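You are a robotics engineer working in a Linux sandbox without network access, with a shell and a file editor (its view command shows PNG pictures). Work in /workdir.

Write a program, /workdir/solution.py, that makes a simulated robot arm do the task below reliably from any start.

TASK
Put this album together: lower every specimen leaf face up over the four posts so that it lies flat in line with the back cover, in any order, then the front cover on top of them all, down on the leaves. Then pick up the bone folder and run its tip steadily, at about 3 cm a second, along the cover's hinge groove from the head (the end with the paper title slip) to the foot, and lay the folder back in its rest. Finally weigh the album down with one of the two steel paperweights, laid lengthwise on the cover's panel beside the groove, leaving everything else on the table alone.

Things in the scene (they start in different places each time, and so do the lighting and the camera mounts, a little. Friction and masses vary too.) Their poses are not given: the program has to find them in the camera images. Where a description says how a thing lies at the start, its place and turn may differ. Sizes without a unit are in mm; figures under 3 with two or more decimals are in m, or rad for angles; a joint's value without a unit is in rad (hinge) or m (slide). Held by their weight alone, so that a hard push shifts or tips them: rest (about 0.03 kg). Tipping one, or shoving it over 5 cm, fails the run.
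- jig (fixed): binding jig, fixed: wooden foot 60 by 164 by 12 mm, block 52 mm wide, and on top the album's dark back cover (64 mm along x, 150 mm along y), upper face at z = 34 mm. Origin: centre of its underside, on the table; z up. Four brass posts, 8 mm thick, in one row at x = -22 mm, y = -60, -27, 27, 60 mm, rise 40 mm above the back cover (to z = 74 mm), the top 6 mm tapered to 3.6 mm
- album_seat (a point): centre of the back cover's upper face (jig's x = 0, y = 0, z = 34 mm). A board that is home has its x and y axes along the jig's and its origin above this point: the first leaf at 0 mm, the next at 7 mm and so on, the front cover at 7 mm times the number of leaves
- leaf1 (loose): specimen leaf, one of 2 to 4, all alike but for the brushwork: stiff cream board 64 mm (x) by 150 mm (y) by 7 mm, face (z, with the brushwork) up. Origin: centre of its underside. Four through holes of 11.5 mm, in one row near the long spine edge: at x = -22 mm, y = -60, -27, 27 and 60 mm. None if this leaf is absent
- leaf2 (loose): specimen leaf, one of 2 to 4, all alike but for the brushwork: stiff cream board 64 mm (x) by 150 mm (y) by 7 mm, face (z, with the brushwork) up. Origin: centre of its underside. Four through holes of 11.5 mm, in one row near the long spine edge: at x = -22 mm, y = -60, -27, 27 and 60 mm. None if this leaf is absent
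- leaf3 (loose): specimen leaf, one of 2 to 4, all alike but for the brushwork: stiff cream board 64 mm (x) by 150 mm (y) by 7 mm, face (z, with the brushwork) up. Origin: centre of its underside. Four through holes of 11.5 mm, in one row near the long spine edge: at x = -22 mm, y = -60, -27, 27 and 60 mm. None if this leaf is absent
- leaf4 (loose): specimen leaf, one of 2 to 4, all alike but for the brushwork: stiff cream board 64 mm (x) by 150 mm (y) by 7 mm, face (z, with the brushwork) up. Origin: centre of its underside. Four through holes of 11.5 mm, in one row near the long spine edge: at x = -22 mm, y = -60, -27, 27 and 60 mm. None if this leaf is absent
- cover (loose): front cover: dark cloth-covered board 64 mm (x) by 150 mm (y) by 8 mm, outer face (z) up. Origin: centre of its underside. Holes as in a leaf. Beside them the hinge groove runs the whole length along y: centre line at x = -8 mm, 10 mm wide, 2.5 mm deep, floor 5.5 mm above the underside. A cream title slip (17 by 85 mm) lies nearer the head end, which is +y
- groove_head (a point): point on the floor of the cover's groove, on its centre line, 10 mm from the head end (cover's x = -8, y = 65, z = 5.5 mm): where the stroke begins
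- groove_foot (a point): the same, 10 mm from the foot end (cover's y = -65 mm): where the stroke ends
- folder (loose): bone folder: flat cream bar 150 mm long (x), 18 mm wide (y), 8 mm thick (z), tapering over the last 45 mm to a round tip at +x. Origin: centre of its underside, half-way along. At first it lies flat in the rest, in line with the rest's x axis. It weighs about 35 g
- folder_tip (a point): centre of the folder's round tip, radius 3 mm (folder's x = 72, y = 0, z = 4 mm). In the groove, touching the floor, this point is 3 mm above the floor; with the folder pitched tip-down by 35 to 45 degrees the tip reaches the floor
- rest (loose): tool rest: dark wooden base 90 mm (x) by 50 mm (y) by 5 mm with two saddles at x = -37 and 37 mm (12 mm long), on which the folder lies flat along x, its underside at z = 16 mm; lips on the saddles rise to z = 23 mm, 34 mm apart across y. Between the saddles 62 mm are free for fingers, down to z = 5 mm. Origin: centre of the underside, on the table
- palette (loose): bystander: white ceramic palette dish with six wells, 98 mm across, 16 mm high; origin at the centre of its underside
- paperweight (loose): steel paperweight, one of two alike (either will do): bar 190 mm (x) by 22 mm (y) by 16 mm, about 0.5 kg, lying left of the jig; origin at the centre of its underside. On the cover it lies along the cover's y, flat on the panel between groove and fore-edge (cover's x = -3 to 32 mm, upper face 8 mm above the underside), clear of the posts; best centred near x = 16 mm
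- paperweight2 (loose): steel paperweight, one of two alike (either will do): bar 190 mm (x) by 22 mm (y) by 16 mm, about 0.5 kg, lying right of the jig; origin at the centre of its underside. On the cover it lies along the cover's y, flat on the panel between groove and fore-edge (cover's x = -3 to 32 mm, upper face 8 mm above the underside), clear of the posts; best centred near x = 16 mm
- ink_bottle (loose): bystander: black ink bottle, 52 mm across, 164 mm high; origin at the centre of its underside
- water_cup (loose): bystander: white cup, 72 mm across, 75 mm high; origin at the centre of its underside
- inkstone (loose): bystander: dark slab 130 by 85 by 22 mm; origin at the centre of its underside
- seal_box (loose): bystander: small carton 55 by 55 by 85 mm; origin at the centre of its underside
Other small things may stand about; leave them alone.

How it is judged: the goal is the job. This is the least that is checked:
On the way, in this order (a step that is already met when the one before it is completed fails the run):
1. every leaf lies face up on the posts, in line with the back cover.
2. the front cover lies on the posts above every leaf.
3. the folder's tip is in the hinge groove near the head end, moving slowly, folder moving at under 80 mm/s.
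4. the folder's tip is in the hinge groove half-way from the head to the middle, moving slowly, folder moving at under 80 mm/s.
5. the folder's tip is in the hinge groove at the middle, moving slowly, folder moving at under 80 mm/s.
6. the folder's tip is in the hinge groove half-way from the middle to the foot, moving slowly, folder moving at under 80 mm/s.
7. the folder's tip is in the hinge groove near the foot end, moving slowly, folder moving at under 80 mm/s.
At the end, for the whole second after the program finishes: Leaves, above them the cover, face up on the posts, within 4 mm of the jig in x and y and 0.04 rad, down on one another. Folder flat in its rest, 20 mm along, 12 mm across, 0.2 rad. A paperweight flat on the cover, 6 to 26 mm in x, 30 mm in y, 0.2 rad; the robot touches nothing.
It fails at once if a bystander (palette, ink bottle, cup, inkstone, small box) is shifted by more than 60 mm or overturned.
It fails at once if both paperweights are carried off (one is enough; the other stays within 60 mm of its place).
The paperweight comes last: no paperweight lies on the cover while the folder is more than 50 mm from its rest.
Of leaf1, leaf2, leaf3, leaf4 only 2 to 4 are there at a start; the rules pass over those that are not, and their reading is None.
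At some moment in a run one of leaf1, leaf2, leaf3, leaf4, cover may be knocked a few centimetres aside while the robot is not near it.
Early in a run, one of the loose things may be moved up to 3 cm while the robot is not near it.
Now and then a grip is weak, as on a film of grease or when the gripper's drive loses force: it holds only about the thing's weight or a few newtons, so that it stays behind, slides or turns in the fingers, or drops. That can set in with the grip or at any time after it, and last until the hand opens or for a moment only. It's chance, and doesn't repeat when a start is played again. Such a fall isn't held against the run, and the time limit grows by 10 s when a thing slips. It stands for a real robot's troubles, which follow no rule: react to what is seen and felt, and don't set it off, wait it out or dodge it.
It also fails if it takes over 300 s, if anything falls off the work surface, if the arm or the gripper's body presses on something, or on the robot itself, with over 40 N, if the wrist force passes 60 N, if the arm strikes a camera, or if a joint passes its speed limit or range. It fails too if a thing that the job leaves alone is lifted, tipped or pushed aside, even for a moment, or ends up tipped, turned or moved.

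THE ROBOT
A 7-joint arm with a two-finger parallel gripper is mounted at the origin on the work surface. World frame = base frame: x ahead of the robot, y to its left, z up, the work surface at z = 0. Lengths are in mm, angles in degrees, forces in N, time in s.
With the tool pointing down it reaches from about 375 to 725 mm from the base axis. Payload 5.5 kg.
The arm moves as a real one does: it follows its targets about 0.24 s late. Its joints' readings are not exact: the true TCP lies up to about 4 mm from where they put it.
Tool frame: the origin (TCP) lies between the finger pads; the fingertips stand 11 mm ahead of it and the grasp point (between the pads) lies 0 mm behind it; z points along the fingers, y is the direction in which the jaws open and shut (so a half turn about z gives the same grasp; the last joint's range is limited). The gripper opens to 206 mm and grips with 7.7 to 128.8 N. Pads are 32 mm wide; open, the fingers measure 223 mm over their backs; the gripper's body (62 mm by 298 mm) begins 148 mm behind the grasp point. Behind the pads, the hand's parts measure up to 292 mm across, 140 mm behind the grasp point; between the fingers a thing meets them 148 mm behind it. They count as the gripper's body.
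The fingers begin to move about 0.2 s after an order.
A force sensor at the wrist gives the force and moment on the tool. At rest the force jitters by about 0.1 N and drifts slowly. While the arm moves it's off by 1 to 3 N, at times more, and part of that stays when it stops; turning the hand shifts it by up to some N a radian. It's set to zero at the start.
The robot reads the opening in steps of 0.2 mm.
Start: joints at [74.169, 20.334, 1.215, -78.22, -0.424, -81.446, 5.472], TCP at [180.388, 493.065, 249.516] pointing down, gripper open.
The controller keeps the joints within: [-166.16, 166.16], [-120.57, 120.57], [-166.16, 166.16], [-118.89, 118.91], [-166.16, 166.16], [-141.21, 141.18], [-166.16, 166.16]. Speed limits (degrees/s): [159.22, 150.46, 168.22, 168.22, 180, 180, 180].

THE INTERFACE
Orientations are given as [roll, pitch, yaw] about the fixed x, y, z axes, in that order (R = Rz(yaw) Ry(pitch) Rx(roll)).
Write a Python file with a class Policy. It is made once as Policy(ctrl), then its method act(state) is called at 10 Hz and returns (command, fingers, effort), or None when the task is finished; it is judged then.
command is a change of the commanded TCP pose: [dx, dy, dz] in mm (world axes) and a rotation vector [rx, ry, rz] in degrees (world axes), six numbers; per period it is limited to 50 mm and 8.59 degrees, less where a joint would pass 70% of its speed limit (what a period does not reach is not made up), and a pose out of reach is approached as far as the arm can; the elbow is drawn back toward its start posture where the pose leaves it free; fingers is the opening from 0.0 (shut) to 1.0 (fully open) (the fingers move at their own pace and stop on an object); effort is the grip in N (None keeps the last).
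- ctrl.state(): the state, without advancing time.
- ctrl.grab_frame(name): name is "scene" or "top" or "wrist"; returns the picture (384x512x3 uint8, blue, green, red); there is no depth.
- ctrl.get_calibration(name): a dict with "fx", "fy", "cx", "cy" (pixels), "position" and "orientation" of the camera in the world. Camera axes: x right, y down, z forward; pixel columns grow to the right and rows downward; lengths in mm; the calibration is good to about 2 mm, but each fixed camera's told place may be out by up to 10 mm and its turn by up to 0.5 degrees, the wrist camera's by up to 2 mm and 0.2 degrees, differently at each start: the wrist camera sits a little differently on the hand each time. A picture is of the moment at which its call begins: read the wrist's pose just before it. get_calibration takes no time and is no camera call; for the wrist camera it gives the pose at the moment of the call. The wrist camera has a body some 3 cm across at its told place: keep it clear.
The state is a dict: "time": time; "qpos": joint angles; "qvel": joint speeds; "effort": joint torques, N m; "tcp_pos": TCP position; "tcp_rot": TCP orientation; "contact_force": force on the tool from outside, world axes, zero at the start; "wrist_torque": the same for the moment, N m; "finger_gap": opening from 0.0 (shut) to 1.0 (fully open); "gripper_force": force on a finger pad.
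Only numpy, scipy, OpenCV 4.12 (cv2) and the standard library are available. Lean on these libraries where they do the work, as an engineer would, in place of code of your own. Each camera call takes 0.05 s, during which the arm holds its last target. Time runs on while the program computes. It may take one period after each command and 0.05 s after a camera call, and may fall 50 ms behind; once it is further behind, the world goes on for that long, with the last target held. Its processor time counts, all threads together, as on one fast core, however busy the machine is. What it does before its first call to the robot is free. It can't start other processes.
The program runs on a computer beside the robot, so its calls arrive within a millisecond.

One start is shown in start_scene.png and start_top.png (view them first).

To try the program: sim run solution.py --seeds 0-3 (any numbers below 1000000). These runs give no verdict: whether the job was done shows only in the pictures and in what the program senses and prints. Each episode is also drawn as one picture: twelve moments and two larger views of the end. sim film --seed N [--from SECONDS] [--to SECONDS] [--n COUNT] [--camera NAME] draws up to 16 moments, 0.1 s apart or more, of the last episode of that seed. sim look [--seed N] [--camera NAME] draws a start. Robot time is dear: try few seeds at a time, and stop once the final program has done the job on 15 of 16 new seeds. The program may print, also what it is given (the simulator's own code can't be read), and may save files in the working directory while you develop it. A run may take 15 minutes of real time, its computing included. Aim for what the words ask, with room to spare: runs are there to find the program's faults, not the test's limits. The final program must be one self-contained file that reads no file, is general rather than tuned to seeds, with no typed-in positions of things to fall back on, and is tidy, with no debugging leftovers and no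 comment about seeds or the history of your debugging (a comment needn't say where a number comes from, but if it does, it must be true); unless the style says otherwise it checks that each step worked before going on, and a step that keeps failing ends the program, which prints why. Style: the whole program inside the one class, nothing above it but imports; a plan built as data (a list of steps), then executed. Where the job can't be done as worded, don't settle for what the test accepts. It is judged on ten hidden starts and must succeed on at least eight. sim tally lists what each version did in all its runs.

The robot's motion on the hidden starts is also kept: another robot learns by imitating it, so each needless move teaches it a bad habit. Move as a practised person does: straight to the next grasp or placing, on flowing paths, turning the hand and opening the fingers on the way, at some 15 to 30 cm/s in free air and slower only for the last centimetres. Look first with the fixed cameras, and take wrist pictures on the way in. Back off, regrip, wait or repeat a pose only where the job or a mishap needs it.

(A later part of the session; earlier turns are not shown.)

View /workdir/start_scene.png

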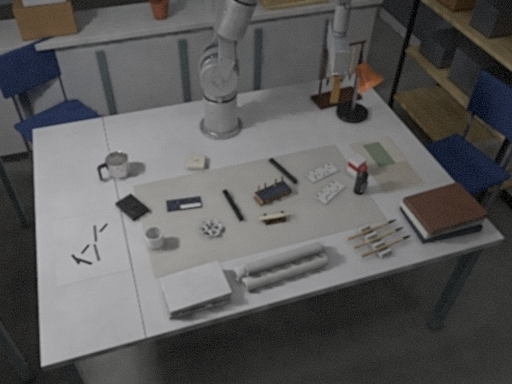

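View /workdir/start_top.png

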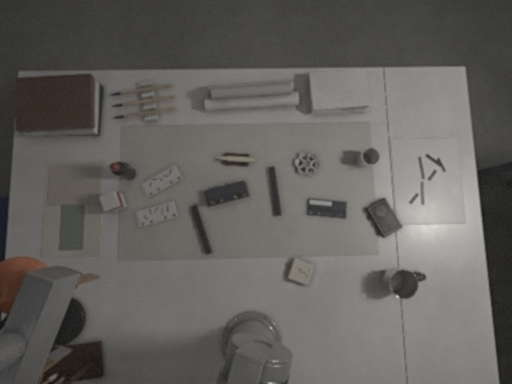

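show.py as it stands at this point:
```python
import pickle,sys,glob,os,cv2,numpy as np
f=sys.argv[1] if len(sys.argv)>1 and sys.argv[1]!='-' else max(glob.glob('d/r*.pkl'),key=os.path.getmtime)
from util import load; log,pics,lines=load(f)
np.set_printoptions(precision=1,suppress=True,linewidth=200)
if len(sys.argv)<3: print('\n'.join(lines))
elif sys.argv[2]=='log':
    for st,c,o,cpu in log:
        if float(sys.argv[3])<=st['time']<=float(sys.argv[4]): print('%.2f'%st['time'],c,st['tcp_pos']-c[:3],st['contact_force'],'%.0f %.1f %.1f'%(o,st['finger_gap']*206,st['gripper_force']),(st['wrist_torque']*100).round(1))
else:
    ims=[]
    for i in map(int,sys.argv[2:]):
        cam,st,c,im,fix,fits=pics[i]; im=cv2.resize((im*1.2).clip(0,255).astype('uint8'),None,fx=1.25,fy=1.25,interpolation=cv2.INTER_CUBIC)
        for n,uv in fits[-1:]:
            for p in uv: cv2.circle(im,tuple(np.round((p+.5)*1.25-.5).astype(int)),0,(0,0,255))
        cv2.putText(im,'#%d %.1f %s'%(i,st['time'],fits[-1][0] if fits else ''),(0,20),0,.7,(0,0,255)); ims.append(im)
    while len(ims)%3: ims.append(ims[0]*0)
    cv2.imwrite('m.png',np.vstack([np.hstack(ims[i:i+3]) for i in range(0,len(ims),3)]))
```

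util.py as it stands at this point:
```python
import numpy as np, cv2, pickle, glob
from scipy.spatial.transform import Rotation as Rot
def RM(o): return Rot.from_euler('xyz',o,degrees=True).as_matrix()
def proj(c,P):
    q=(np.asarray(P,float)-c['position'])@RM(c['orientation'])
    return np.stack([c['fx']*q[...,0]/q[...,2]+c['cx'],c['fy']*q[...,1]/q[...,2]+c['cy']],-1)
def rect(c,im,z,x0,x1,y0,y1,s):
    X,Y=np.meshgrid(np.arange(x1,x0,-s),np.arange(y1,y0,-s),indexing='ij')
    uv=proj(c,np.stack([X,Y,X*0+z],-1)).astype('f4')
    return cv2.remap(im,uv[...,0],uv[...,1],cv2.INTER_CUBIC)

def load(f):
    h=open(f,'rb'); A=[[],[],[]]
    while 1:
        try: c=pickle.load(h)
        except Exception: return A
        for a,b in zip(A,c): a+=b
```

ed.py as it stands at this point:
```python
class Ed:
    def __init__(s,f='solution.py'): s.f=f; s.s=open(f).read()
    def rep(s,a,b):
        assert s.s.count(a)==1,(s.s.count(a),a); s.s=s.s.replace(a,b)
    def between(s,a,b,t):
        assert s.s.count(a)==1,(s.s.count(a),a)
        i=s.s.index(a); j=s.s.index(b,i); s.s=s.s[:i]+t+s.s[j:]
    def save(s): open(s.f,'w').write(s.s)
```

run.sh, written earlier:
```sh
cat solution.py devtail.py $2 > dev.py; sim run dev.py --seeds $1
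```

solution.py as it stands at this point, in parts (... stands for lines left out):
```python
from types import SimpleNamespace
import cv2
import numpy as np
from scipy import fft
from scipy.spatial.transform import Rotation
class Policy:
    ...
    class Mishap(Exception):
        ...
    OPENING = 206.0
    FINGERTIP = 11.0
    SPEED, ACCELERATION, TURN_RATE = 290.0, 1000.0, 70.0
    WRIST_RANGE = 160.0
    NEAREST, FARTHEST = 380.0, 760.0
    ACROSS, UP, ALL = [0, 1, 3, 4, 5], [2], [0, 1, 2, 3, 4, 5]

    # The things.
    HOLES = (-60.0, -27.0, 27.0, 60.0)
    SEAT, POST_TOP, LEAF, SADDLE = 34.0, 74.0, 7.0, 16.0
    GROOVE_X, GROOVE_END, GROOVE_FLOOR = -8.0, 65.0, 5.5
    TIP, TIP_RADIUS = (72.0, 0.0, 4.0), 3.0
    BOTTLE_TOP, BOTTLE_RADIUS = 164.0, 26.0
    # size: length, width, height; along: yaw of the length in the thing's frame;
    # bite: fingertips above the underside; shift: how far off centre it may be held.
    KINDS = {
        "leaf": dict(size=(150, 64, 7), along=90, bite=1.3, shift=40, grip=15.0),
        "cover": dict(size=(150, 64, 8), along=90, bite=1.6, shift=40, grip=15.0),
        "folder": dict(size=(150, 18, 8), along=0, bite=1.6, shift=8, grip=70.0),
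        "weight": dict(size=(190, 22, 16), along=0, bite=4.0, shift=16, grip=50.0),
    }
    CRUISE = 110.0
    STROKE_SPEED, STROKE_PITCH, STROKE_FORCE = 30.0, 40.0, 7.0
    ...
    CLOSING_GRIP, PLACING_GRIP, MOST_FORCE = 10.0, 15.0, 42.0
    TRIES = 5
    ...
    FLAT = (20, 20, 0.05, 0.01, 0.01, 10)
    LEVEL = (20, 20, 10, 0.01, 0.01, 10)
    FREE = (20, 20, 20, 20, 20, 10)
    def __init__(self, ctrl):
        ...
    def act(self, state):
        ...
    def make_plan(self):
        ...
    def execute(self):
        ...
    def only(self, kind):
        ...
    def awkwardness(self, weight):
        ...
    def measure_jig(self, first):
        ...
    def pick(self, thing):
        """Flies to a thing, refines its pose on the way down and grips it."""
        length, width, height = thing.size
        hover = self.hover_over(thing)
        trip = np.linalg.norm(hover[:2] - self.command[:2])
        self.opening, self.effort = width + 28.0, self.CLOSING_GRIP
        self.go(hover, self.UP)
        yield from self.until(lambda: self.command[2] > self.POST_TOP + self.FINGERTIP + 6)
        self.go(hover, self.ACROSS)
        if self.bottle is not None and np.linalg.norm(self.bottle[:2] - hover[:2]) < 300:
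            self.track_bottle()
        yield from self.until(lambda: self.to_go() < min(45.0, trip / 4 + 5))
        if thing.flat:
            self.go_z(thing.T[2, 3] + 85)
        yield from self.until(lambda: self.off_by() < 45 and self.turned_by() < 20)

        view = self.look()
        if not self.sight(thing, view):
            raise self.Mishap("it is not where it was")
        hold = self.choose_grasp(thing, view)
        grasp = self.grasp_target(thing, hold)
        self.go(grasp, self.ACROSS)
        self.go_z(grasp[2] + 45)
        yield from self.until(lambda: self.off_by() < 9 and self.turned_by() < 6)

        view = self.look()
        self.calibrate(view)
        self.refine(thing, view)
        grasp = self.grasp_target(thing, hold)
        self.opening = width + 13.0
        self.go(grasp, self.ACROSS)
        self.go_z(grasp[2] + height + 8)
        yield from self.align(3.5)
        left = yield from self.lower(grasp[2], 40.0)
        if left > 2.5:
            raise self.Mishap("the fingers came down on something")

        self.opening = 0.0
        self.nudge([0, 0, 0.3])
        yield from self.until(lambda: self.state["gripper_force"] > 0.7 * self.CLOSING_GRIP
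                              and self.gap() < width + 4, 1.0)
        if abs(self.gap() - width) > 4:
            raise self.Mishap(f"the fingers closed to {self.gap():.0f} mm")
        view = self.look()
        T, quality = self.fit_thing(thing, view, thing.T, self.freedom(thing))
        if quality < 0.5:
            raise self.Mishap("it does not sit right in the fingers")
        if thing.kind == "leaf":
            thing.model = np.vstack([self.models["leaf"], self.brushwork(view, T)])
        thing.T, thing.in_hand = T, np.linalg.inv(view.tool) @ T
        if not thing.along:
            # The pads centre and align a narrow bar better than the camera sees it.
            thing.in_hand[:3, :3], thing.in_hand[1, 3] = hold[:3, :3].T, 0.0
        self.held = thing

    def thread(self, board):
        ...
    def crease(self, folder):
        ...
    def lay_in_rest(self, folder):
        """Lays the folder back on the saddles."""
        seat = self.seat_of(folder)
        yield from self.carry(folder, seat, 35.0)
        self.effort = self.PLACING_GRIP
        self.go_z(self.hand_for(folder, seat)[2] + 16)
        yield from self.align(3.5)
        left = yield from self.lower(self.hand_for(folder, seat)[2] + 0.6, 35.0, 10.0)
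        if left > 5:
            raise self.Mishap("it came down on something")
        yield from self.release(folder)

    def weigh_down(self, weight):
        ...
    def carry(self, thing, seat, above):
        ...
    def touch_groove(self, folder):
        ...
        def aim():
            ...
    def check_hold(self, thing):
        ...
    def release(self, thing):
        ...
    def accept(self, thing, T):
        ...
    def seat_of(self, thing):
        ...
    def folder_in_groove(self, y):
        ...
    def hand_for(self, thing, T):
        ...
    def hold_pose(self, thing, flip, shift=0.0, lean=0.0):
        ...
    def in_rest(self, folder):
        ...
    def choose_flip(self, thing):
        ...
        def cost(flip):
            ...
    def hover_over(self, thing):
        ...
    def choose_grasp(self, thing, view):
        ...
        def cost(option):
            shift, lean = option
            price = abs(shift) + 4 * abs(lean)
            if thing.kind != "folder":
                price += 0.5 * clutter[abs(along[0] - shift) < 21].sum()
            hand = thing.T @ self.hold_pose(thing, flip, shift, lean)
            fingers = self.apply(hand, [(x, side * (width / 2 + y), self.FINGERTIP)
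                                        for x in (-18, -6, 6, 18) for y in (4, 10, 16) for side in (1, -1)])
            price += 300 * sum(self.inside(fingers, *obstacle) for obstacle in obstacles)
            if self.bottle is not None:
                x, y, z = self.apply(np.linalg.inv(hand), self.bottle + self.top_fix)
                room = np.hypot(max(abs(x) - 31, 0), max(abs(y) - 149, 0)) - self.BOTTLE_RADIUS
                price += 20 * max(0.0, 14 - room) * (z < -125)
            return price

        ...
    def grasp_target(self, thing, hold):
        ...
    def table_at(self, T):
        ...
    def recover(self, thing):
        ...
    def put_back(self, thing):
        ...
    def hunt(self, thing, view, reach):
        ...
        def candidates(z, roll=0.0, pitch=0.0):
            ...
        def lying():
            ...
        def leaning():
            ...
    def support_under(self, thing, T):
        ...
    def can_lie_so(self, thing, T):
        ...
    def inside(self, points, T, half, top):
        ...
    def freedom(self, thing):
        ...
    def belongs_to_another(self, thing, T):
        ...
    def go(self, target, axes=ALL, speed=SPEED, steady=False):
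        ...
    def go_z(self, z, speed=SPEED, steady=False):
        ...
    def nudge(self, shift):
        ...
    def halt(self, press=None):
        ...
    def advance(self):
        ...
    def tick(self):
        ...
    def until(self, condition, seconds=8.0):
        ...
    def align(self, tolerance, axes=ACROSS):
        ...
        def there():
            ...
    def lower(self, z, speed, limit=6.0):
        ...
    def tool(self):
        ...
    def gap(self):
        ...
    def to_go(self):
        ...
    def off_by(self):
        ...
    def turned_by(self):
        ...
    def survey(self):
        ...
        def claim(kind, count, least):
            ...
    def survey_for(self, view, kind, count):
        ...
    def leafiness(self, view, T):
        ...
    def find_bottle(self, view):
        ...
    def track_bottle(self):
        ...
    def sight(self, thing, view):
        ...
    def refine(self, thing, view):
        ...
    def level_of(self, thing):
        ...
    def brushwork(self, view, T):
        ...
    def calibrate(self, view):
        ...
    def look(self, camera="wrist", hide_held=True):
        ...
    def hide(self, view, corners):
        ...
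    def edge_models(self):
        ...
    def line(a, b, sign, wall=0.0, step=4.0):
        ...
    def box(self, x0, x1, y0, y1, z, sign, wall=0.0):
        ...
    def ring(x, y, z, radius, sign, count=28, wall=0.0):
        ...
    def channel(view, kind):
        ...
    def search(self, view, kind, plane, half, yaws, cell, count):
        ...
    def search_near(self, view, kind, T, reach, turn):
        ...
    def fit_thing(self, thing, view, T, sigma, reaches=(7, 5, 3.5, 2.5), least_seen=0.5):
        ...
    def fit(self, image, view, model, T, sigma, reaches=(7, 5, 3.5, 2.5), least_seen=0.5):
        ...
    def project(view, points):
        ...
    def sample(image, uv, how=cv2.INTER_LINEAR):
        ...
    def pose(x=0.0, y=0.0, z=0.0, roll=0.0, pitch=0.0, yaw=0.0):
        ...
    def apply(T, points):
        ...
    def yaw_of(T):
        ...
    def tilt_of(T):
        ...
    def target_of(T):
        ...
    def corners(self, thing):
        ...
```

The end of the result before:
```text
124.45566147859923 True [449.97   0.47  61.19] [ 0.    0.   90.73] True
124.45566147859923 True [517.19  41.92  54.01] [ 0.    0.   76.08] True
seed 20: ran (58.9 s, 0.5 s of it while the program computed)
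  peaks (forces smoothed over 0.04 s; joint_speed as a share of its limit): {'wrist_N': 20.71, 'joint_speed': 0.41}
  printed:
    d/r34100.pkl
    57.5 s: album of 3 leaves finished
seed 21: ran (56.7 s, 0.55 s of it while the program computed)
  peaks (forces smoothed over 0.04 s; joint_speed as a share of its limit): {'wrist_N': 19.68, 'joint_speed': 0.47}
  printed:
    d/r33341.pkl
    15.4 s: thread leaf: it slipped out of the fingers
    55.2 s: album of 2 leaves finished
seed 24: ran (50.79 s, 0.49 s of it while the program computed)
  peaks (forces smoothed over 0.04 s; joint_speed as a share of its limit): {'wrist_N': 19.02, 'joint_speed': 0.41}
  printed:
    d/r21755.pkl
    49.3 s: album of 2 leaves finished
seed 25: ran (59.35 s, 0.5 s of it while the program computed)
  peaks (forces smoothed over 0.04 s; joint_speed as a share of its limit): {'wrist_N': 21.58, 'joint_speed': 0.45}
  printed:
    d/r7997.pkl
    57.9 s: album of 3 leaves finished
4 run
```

```bash
cd /workdir; for f in 33341 21755; do echo == $f; python3 show.py d/r$f.pkl | grep -vE " cal |sight|refine" | cut -c1-150; done; python3 show.py d/r33341.pkl log 13.5 16 | cut -c1-110; cat > plot.py <<'E'
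from util import *; import sys
log,pics,lines=load(sys.argv[1]); t=np.array([l[0]['time'] for l in log]); P=np.array([l[0]['tcp_pos'] for l in log]); F=np.array([l[0]['contact_force'] for l in log])
V=np.r_[0,np.linalg.norm(np.diff(P,axis=0),axis=1)/np.diff(t)]; Y=np.array([l[1][5] for l in log]); G=np.array([l[0]['finger_gap']*206 for l in log])
im=np.full((1000,1900,3),255,'uint8'); X=t/t[-1]*1880+10
def pl(y,y0,s,c): cv2.polylines(im,[np.c_[X,y0-y*s].astype('i4')],False,c,1,cv2.LINE_AA); cv2.line(im,(0,y0),(1900,y0),(200,200,200))
pl(V,300,.8,(0,0,0)); pl(P[:,2],600,1.2,(255,0,0)); pl(G,600,1.2,(0,160,0)); pl(Y,800,1,(160,0,160)); pl(np.linalg.norm(F,axis=1),990,5,(0,0,255))
for k in range(0,int(t[-1]),5): cv2.putText(im,str(k),(int(k/t[-1]*1880+10),320),0,.5,(0,0,0))
cv2.imwrite('p.png',im)
E
python3 plot.py d/r21755.pkl; ls -t pics | head -4
```

View /workdir/p.png

```text
== 33341
0.0 bottle [642.06 424.12 164.  ] jig [508.75  59.71   0.  ] [('cover', array([ 373., -357.]), -13), ('weight', array([ 386., -209.]), -3), ('weight',
0.0 CPU 0.60
3.3    fit measure_jig #1 q 0.93 [496.84  46.98  -2.04] yaw -14.30 tilt 0.0 d [-0.43 -1.26 -2.04] rel [-33.62  24.04 134.15]
3.5    fit measure_jig #2 q 0.95 [496.88  47.27  -2.13] yaw -14.27 tilt 0.0 d [-0.04  0.29 -0.09] rel [-22.42   9.29 129.86]
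3.6    fit measure_jig #3 q 0.94 [496.85  47.4   -2.15] yaw -14.30 tilt 0.0 d [-0.05  0.13 -0.02] rel [-17.51  -3.98 126.4 ]
3.8    fit measure_jig #4 q 0.97 [496.87  47.71  -1.95] yaw -14.33 tilt 0.0 d [-0.06  0.3   0.2 ] rel [ -9.47 -19.19 123.84]
3.8 PICK leaf
4.9    hold [ 0.   0.  12.3] lean 0
6.2    lower left 1.3 dF [1.48 3.01 5.08] err [0.66 0.48 1.28]
6.5    fit pick #7 q 1.00 [ 657.83 -191.65   -2.14] yaw 20.53 tilt 0.0 d [ 0.07  0.02 -0.  ] rel [-0.12 -0.29 13.13]
6.5 CARRY leaf
8.2    fit check_hold #8 q 0.81 [550.33 -32.42  95.67] yaw -2.34 tilt 0.5 d [-0.03  0.15  0.44] rel [ 0.02 -0.32 12.69]
10.2    lower left 1.3 dF [1.73 1.21 1.42] err [0.05 0.37 1.34]
11.0    fit release #9 q 0.86 [497.21  48.17  32.36] yaw -14.41 tilt 0.5 d [ 0.23  0.3  -1.54] rel [ 0.44  1.82 40.65]
11.0    accept True [0.18 0.68 0.41] yaw -0.11 tilt 0.5
11.0 PICK leaf
12.7    hold [ -0.   -40.    15.84] lean 14
14.4    lower left 1.5 dF [1.08 2.89 1.93] err [0.03 0.46 1.46]
14.7    fit pick #13 q 0.99 [475.42 364.3   -1.81] yaw 18.75 tilt 0.0 d [-0.74  0.8  -0.  ] rel [35.59  0.44 25.32]
14.7 CARRY leaf
15.4 RECOVER leaf
17.1    accept False [-87.07 301.49 -41.19] yaw 41.79 tilt 0.0
17.1 found [486.94 361.21  -1.93] 27.49263532453987 0.0 False
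17.1 PICK leaf
17.1 CPU 0.13
17.4    hold [ 0.   16.   15.24] lean 14
19.2    lower left 1.1 dF [2.18 0.99 1.59] err [ 1.15 -0.1   1.15]
19.6    fit pick #18 q 0.99 [487.22 361.32  -0.87] yaw 27.75 tilt 0.0 d [-0.45 -0.13  0.  ] rel [-11.56  -0.06  18.97]
19.6 CARRY leaf
21.3    fit check_hold #19 q 0.89 [494.62 140.28  94.81] yaw -1.70 tilt 0.4 d [ 0.11  0.13 -0.11] rel [-11.41   0.05  19.05]
23.2    lower left 1.5 dF [0.82 1.32 1.08] err [-0.01  0.29  1.47]
24.1    fit release #20 q 0.78 [497.29  47.69  40.29] yaw -14.21 tilt 1.1 d [ 0.47 -0.05 -1.03] rel [-4.96  1.56 41.96]
24.1    accept True [0.38 0.24 1.03] yaw 0.09 tilt 1.1
24.1 PICK cover
26.4    hold [ 0.   0.  12.6] lean 0
27.7    lower left 1.4 dF [1.02 1.8  3.1 ] err [0.78 1.05 1.38]
28.0    fit pick #23 q 0.97 [ 363.71 -362.66   -1.15] yaw -13.77 tilt 0.0 d [-0.15  0.2   0.  ] rel [-0.68 -0.43 12.99]
28.0 CARRY cover
30.4    fit check_hold #24 q 0.99 [466.7  -39.04  95.8 ] yaw -13.99 tilt 0.1 d [ 0.08 -0.05 -0.4 ] rel [-0.74 -0.35 13.39]
32.2    lower left 1.1 dF [1.03 0.77 1.57] err [0.26 0.35 1.09]
33.0    fit release #25 q 0.89 [496.97  47.64  46.9 ] yaw -14.35 tilt 0.2 d [-0.09 -0.31 -1.5 ] rel [-0.89  0.4  37.04]
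33.0    accept True [0.08 0.1  0.19] yaw -0.06 tilt 0.2
33.0 PICK folder
34.0    hold [0. 0. 5.] lean 0
35.2    lower left 1.4 dF [1.9  2.54 2.57] err [0.59 0.68 1.36]
35.5    fit pick #28 q 0.95 [643.57   0.28  14.09] yaw 78.98 tilt 0.0 d [-1.26 -0.09  0.  ] rel [-1.74 -0.18  5.8 ]
35.5 CARRY folder
36.8    fit check_hold #29 q 0.64 [564.55  32.01 131.02] yaw 79.20 tilt 21.6 d [-0.55  0.23 -0.37] rel [-2.28 -0.23  6.17]
37.1    fit aim #30 q 0.77 [499.71  46.64  48.23] yaw -14.21 tilt 0.0 d [ 2.91 -0.29  1.52] rel [37.08 -5.88 80.08]
37.9    fit aim #31 q 0.87 [499.99  47.79  49.46] yaw -14.29 tilt 0.0 d [-0.01  1.18  1.23] rel [30.69  4.19 53.15]
43.5    fit check_hold #32 q 1.00 [466.97 -65.89  98.  ] yaw 79.90 tilt 39.5 d [ 0.58  0.26 -0.48] rel [-1.16 -0.26  6.28]
43.5 CARRY folder
44.6    fit check_hold #33 q 0.86 [556.88 -36.82 137.19] yaw 79.20 tilt 19.7 d [-0.43  0.36 -0.51] rel [-2.16 -0.36  6.31]
46.2    lower left 1.3 dF [1.14 2.4  1.02] err [0.11 0.22 1.28]
47.0    fit release #34 q 0.94 [643.37   1.81  15.96] yaw 78.70 tilt 0.1 d [-0.04  0.46  0.  ] rel [-0.87  2.35 33.88]
47.0    accept True [0.2  0.4  1.88] yaw -0.25 tilt 0.1
47.0 PICK weight
48.6    hold [ 0.  0. 15.] lean 0
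50.4    lower left 1.1 dF [1.01 1.31 1.89] err [0.05 0.4  1.06]
50.6    fit pick #38 q 0.97 [449.83 224.52  -1.53] yaw 8.25 tilt 0.0 d [ 0.38  0.49 -0.  ] rel [ 0.64 -0.39 14.75]
50.6 CARRY weight
52.5    fit check_hold #39 q 0.95 [493.2  105.43  90.76] yaw 52.73 tilt 1.8 d [-0.2   0.18 -1.79] rel [ 0.43 -0.18 16.54]
54.5    lower left 0.9 dF [2.08 1.8  1.51] err [0.08 0.33 0.93]
55.2    fit release #40 q 0.93 [511.17  43.75  55.95] yaw 75.43 tilt 0.1 d [-0.6   1.27 -0.  ] rel [ 0.16 -0.97 37.3 ]
55.2    accept True [-0.24  1.28  1.23] yaw -0.21 tilt 0.1
== 21755
0.0 bottle [634.84 422.05 164.  ] jig [579.98  68.83  -0.  ] [('cover', array([505., 308.]), -8), ('weight', array([ 464., -223.]), 169), ('weight', a
0.0 CPU 0.61
3.5    fit measure_jig #1 q 0.89 [586.05  52.19  -3.69] yaw 0.06 tilt 0.0 d [ 0.1  -2.63 -3.69] rel [-40.66  33.4  134.74]
3.7    fit measure_jig #2 q 0.95 [586.11  52.31  -3.52] yaw 0.03 tilt 0.0 d [0.06 0.11 0.17] rel [-29.64  19.41 130.07]
3.8    fit measure_jig #3 q 0.93 [586.21  52.53  -3.07] yaw 0.05 tilt 0.0 d [0.1  0.22 0.45] rel [-19.69  13.23 126.19]
4.0    fit measure_jig #4 q 0.95 [586.21  52.66  -2.81] yaw 0.03 tilt 0.0 d [0.   0.13 0.26] rel [ -7.17   9.47 124.37]
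4.0 PICK leaf
5.4    hold [ 0.   0.  12.3] lean 0
6.8    lower left 1.5 dF [1.37 1.67 1.73] err [0.53 0.19 1.47]
7.1    fit pick #7 q 1.00 [ 587.74 -307.85   -1.82] yaw -11.53 tilt 0.0 d [-0.19  0.2  -0.  ] rel [-0.24 -0.08 12.39]
7.1 CARRY leaf
9.2    fit check_hold #8 q 0.94 [583.98 -28.31  92.58] yaw -2.54 tilt 0.9 d [ 0.    0.03 -0.39] rel [-0.21 -0.08 12.78]
11.2    lower left 1.3 dF [0.69 1.5  2.24] err [0.07 0.35 1.35]
12.0    fit release #9 q 0.93 [586.41  52.7   31.55] yaw -0.00 tilt 1.1 d [ 0.13 -0.26 -1.45] rel [ 0.29  1.34 40.53]
12.0    accept True [0.2  0.11 0.49] yaw -0.05 tilt 1.1
12.0 PICK leaf
13.3    hold [ 0.   0.  12.3] lean 0
14.7    lower left 1.3 dF [1.23 1.51 1.81] err [ 1.02 -0.2   1.28]
15.0    fit pick #13 q 0.98 [627.76 275.9   -1.93] yaw -0.38 tilt 0.0 d [ 0.41  0.59 -0.  ] rel [ 0.42 -0.05 13.05]
15.0 CARRY leaf
16.6    fit check_hold #14 q 0.91 [603.19 158.24  91.92] yaw 0.05 tilt 0.9 d [ 0.05 -0.39 -1.32] rel [ 0.03 -0.   14.37]
18.5    lower left 1.4 dF [1.42 4.25 1.79] err [ 0.21 -0.91  1.43]
19.3    fit release #15 q 0.92 [586.52  51.6   38.19] yaw -0.14 tilt 0.5 d [ 0.1  -0.1  -2.28] rel [ 0.16  2.26 37.93]
19.3    accept True [ 0.31 -0.99 -0.24] yaw -0.18 tilt 0.5
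19.3 PICK cover
20.7    hold [ 0.   0.  12.6] lean 0
22.1    lower left 1.2 dF [1.35 2.03 0.84] err [0.57 0.19 1.17]
22.4    fit pick #19 q 0.97 [512.73 295.13  -1.04] yaw -8.95 tilt 0.0 d [ 0.26  0.44 -0.  ] rel [-0.04 -0.06 13.42]
22.4 CARRY cover
23.9    fit check_hold #20 q 0.96 [556.33 158.47  93.68] yaw -3.48 tilt 1.0 d [-0.02 -0.09 -0.49] rel [-0.13 -0.08 13.91]
25.7    lower left 1.4 dF [0.58 0.57 1.75] err [ 0.03 -0.15  1.43]
26.6    fit release #21 q 0.93 [587.03  51.12  45.76] yaw -0.16 tilt 0.5 d [ 0.8  -1.34 -1.6 ] rel [-0.57 -0.58 52.11]
26.6    accept True [ 0.82 -1.47  0.43] yaw -0.21 tilt 0.5
26.6 PICK folder
27.6    hold [0. 0. 5.] lean 0
29.1    lower left 1.2 dF [1.11 3.3  2.74] err [ 0.03 -1.42  1.23]
29.4    fit pick #24 q 1.00 [697.59 -69.16  13.62] yaw 76.35 tilt 0.0 d [-0.41  0.18  0.  ] rel [-0.48 -0.12  5.15]
29.4 CARRY folder
30.6    fit check_hold #25 q 0.64 [647.48 -11.54 127.77] yaw 83.77 tilt 18.0 d [-0.47 -0.13  0.08] rel [-0.95  0.13  5.07]
31.1    fit aim #26 q 0.83 [589.75  50.8   47.6 ] yaw -0.16 tilt 0.0 d [ 2.72 -0.32  2.27] rel [45.06 -3.73 74.7 ]
31.8    fit aim #27 q 0.84 [589.72  52.01  49.24] yaw -0.06 tilt 0.0 d [-0.04  1.21  1.64] rel [31.78  4.06 52.09]
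37.4    fit check_hold #28 q 0.83 [586.   -66.39  98.  ] yaw 94.19 tilt 39.7 d [-0.   -0.06  0.01] rel [-0.48  0.06  5.14]
37.4 CARRY folder
38.4    fit check_hold #29 q 0.57 [639.01 -71.74 139.21] yaw 85.50 tilt 22.2 d [-0.25  0.09 -0.07] rel [-0.73 -0.09  5.22]
40.1    lower left 1.4 dF [1.38 1.18 2.2 ] err [-0.36 -0.64  1.41]
40.9    fit release #30 q 1.00 [697.48 -70.57  15.64] yaw 76.44 tilt 0.1 d [-1.1  -0.25 -0.  ] rel [-2.44  2.13 33.49]
40.9    accept True [-1.8  -0.05  2.01] yaw 0.02 tilt 0.1
40.9 PICK weight
42.7    hold [ 0.  0. 15.] lean 0
44.4    lower left 1.1 dF [2.34 1.98 2.96] err [0.11 0.33 1.11]
44.7    fit pick #33 q 0.90 [423.68  77.24  -2.19] yaw 167.94 tilt 0.0 d [-0.3  -0.66 -0.  ] rel [ 0.13 -0.12 15.73]
44.7 CARRY weight
46.8    fit check_hold #34 q 0.98 [554.11  60.22  92.79] yaw 111.80 tilt 1.5 d [ 0.16  0.08 -1.26] rel [-0.04  0.08 16.99]
48.5    lower left -0.4 dF [ 2.26  3.02 29.31] err [-0.78 -0.01 -0.3 ]
49.3    fit release #35 q 0.78 [604.24  50.96  53.24] yaw 89.04 tilt 0.3 d [-0.06 -2.05 -0.  ] rel [ 0.3  -2.65 40.32]
49.3    accept True [-0.11 -1.21 -0.09] yaw -0.80 tilt 0.3
13.64 [489.8 325.9  41.2 180.  -14.  109.3] [-0.3 -0.9 17.4] [-0.1 -1.2  0.5] 77 92.0 0.0 [-55.1 -21.   -0.9]
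13.74 [489.6 326.1  26.2 180.  -14.  109.4] [-0.   2.1 32.6] [-0.9 -0.1  0. ] 77 92.0 0.0 [-49.4 -12.6  -0.7]
13.84 [489.6 326.1  17.8 180.  -14.  109.4] [ 1.3  4.5 38.8] [-0.9  1.6  1.3] 77 80.3 0.0 [-40.6 -14.5  -0.8]
13.94 [489.6 326.1  15.  180.  -14.  109.4] [ 2.2  4.  32.1] [1.  1.2 1.2] 77 77.5 0.0 [-46.7 -18.9  -1.3]
14.04 [489.6 326.1  14.  180.  -14.  109.4] [ 1.   0.6 19. ] [ 0.8  0.7 -2.2] 77 77.1 0.0 [-60.  -20.    0.2]
14.14 [489.6 326.1  14.  180.  -14.  109.4] [-0.8 -1.3  7.9] [ 0.3 -1.1 -0.6] 77 77.0 0.0 [-61.4 -17.2   1.7]
14.24 [489.6 326.1  14.  180.  -14.  109.4] [-0.9 -0.7  2.9] [-0.4  0.3  0. ] 77 77.0 0.0 [-57.3 -17.6   0.8]
14.34 [489.6 326.1  14.  180.  -14.  109.4] [-0.2  0.2  1.7] [-0.   0.2 -0. ] 77 77.0 0.0 [-52.  -19.   -0.7]
14.44 [489.6 326.1  14.3 180.  -14.  109.4] [0.  0.5 1.2] [-0.1  0.1 -0.1] 0 77.0 0.0 [-50.8 -18.4  -1.9]
14.54 [489.6 326.1  14.3 180.  -14.  109.4] [-0.2  0.3  0.8] [-0.2  0.3  0.2] 0 77.0 0.0 [-52.6 -18.6  -0.3]
14.64 [489.6 326.1  14.3 180.  -14.  109.4] [-0.7 -0.   0.2] [ 0.   0.4 -0.1] 0 77.0 0.0 [-53.7 -17.6  -0.5]
14.74 [489.6 326.1  19.1 180.  -14.  109.4] [-1.1 -0.3 -5. ] [0.3 0.7 3.9] 0 63.6 10.1 [-13.5 -20.8  -3.3]
14.89 [489.6 326.1  32.4 180.  -14.  109.4] [ -0.6  -0.1 -18.1] [-0.5  0.5 -0.1] 0 63.6 10.0 [-57.4 -16.5   1.
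14.99 [489.6 326.1  51.6 180.  -14.  109.4] [  0.7   0.5 -36.6] [ 0.9  0.2 -0.2] 0 63.8 5.8 [-50.8 -28.5  -1.1
15.09 [489.6 326.1  72.9 180.  -14.  109.4] [ -1.1  -0.2 -55.3] [-0.5  0.8 -2. ] 0 63.6 5.5 [-58.8 -19.8  -0.1
15.19 [489.6 323.6  92.1 180.  -14.  109.1] [ -2.3   1.7 -63.7] [-2.   0.5 -2.6] 0 63.3 5.5 [-59.4 -19.    0.2
15.29 [489.6 316.5 105.4 180.  -14.  108.4] [ -0.8   9.7 -58.7] [ 0.8  1.5 -2.2] 0 62.4 5.4 [-52.4 -19.1   1.5
15.39 [489.6 316.5 105.4 180.  -14.  108.4] [  0.7  10.2 -38.5] [-0.3 -0.9  0.5] 75 21.5 0.0 [-49.4 -20.9  -0.
15.49 [489.6 316.5 105.4 180.  -14.  108.4] [  1.5   9.  -20.3] [ 0.1 -0.4  1.8] 75 2.6 0.0 [-49.  -17.4  -1.3
15.59 [489.6 316.5 105.4 180.  -14.  108.4] [ 1.1  6.8 -7.7] [-0.2  0.4  0.8] 75 0.5 0.0 [-47.9 -15.    0.1]
15.69 [489.6 316.5 105.4 180.  -14.  108.4] [-0.1  4.4 -2.8] [1.  0.3 1.2] 75 16.3 0.0 [-51.3 -14.4   1.8]
15.79 [489.6 316.5 105.4 180.  -14.  108.4] [-1.2  2.3 -2. ] [0.3 0.6 0.4] 75 40.7 0.0 [-54.4 -15.2   0.2]
15.89 [489.6 316.5 105.4 180.  -14.  108.4] [-1.2  1.1 -1.6] [0.5 0.4 0.3] 75 65.9 0.0 [-54.4 -16.4  -0.3]
15.99 [489.6 316.5 109.7 180.  -14.  108.4] [-0.6  0.6 -5.4] [-0.2  0.5 -0.2] 75 73.8 0.0 [-52.8 -17.8  -0.6]
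film_21_25.png
film_21_24.png
film_21_21.png
film_21_20.png
```

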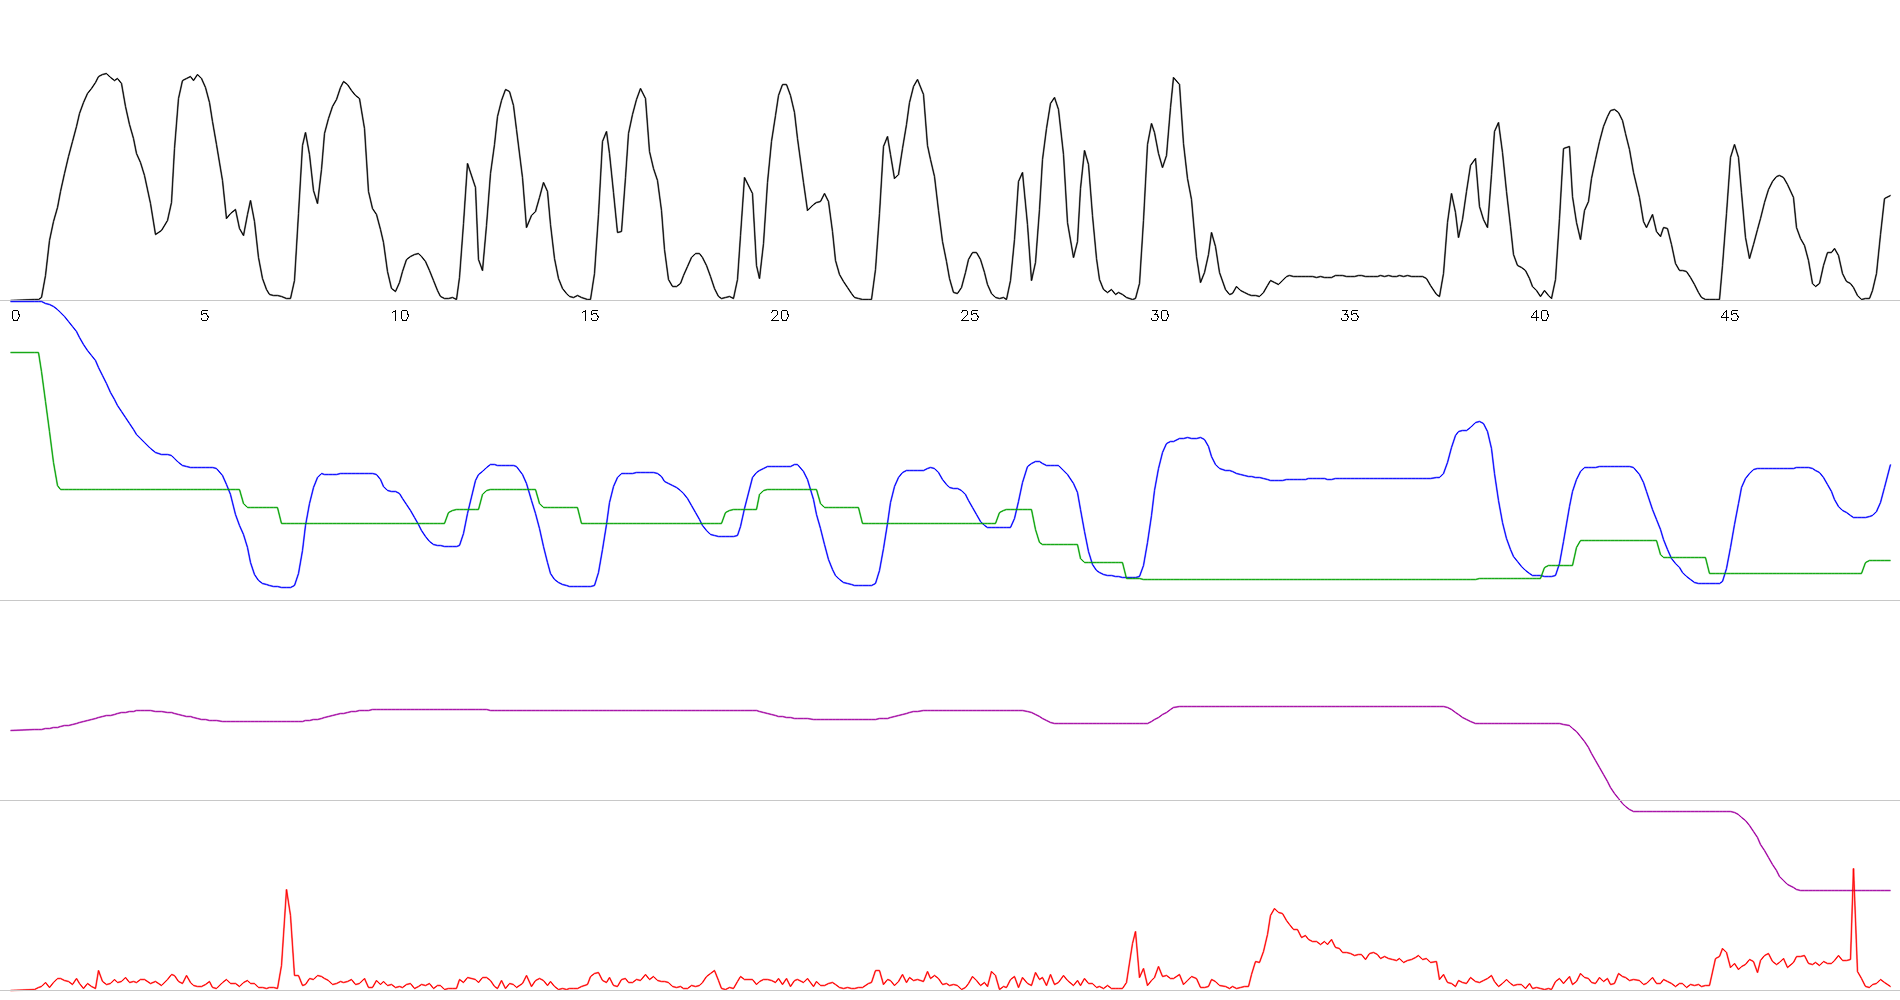

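```bash
cd /workdir; python3 - <<'E'
from ed import Ed
e=Ed()
e.rep("BOTTLE_TOP, BOTTLE_RADIUS = 164.0, 26.0","BOTTLE_TOP, CAP_RADIUS = 164.0, 17.0")
e.rep("self.BOTTLE_RADIUS","self.CAP_RADIUS")
e.rep('''        yield from self.align(3.5)
        left = yield from self.lower(grasp[2], 40.0)''','''        yield from self.align(3.5)
        yield from self.until(lambda: self.command[2] < self.goal[2] + 12)
        left = yield from self.lower(grasp[2], 40.0)''')
e.save()
E
sed -i 's/>150: print/>200: print/' devtail.py
cat > drop.py <<'E'

class Policy(Policy):
    def __init__(s,ctrl):
        super().__init__(ctrl); s.rng=np.random.default_rng(int(abs(ctrl.get_calibration('top')['position'][0])*1000)); s.dropped=set(); s.when=None; s.until_t=0
    def carry(s,t,*a):
        if t.kind not in s.dropped:
            s.dropped.add(t.kind); s.when=s.state['time']+s.rng.uniform(.7,6.5 if t.kind=='folder' else 3.0)
        yield from super().carry(t,*a)
    def act(s,st):
        r=super().act(st)
        if r is None: return r
        if s.when and st['time']>s.when-.2:
            s.when=None
            if s.held is not None: s.until_t=st['time']+.35; s.w=s.held.size[1]; print('%.1f forced drop'%st['time'],s.held.kind,st['tcp_pos'].round())
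        if st['time']<s.until_t: return r[0],(s.w+4)/206,r[2]
        return r
E
sh run.sh 30-33 drop.py 2>&1 | grep -v "^  printed"
```

```text
seed 30: ran (21.75 s, 4.45 s of it while the program computed)
  peaks (forces smoothed over 0.04 s; joint_speed as a share of its limit): {'wrist_N': 20.15, 'joint_speed': 0.27}
    d/r12597.pkl
    10.1 forced drop leaf [497.  78. 108.]
    10.8 s: thread leaf: it slipped out of the fingers
    20.2 s: giving up: the leaf cannot be found
seed 31: stopped at 28.21 s: the force at the wrist passed 60 N (28.21 s, 0.51 s of it while the program computed)
  peaks (forces smoothed over 0.04 s; joint_speed as a share of its limit): {'wrist_N': 66.97, 'joint_speed': 0.26}
    d/r15172.pkl
    10.2 forced drop leaf [ 602. -107.   94.]
    10.9 s: thread leaf: it slipped out of the fingers
    27.4 forced drop cover [ 601. -111.   96.]
    28.1 s: thread cover: it slipped out of the fingers
seed 32: stopped at 19.11 s: the force at the wrist passed 60 N (19.11 s, 0.6 s of it while the program computed)
  peaks (forces smoothed over 0.04 s; joint_speed as a share of its limit): {'wrist_N': 60.0, 'joint_speed': 0.27}
    d/r27531.pkl
    8.3 forced drop leaf [ 492. -223.  106.]
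    9.0 s: thread leaf: it slipped out of the fingers
    12.8 s: pick leaf: the hand pressed too hard
    15.9 s: pick leaf: the hand pressed too hard
    19.1 s: pick leaf: the hand pressed too hard
seed 33: ran (117.66 s, 6.71 s of it while the program computed)
  peaks (forces smoothed over 0.04 s; joint_speed as a share of its limit): {'wrist_N': 27.76, 'joint_speed': 0.51}
    d/r32414.pkl
    8.7 forced drop leaf [ 438. -214.  106.]
    9.3 s: thread leaf: it slipped out of the fingers
    47.7 forced drop cover [438.  -4. 110.]
    48.4 s: thread cover: it slipped out of the fingers
    50.2 s: pick cover: it is not where it was
    65.9 forced drop folder [ 441. -164.  117.]
    66.6 s: crease folder: it slipped out of the fingers
    73.6 s: pick folder: the fingers closed to 1 mm
    81.2 s: pick folder: the fingers closed to 1 mm
    86.5 s: pick folder: it does not look right from close by
    109.5 s: weigh_down weight: it slipped out of the fingers
    116.2 s: album of 4 leaves finished
seed 30 drawn, picture: /workdir/pics/film_25_30.png
seed 31 drawn, picture: /workdir/pics/film_25_31.png
seed 32 drawn, picture: /workdir/pics/film_25_32.png
seed 33 drawn, picture: /workdir/pics/film_25_33.png
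4 run
```

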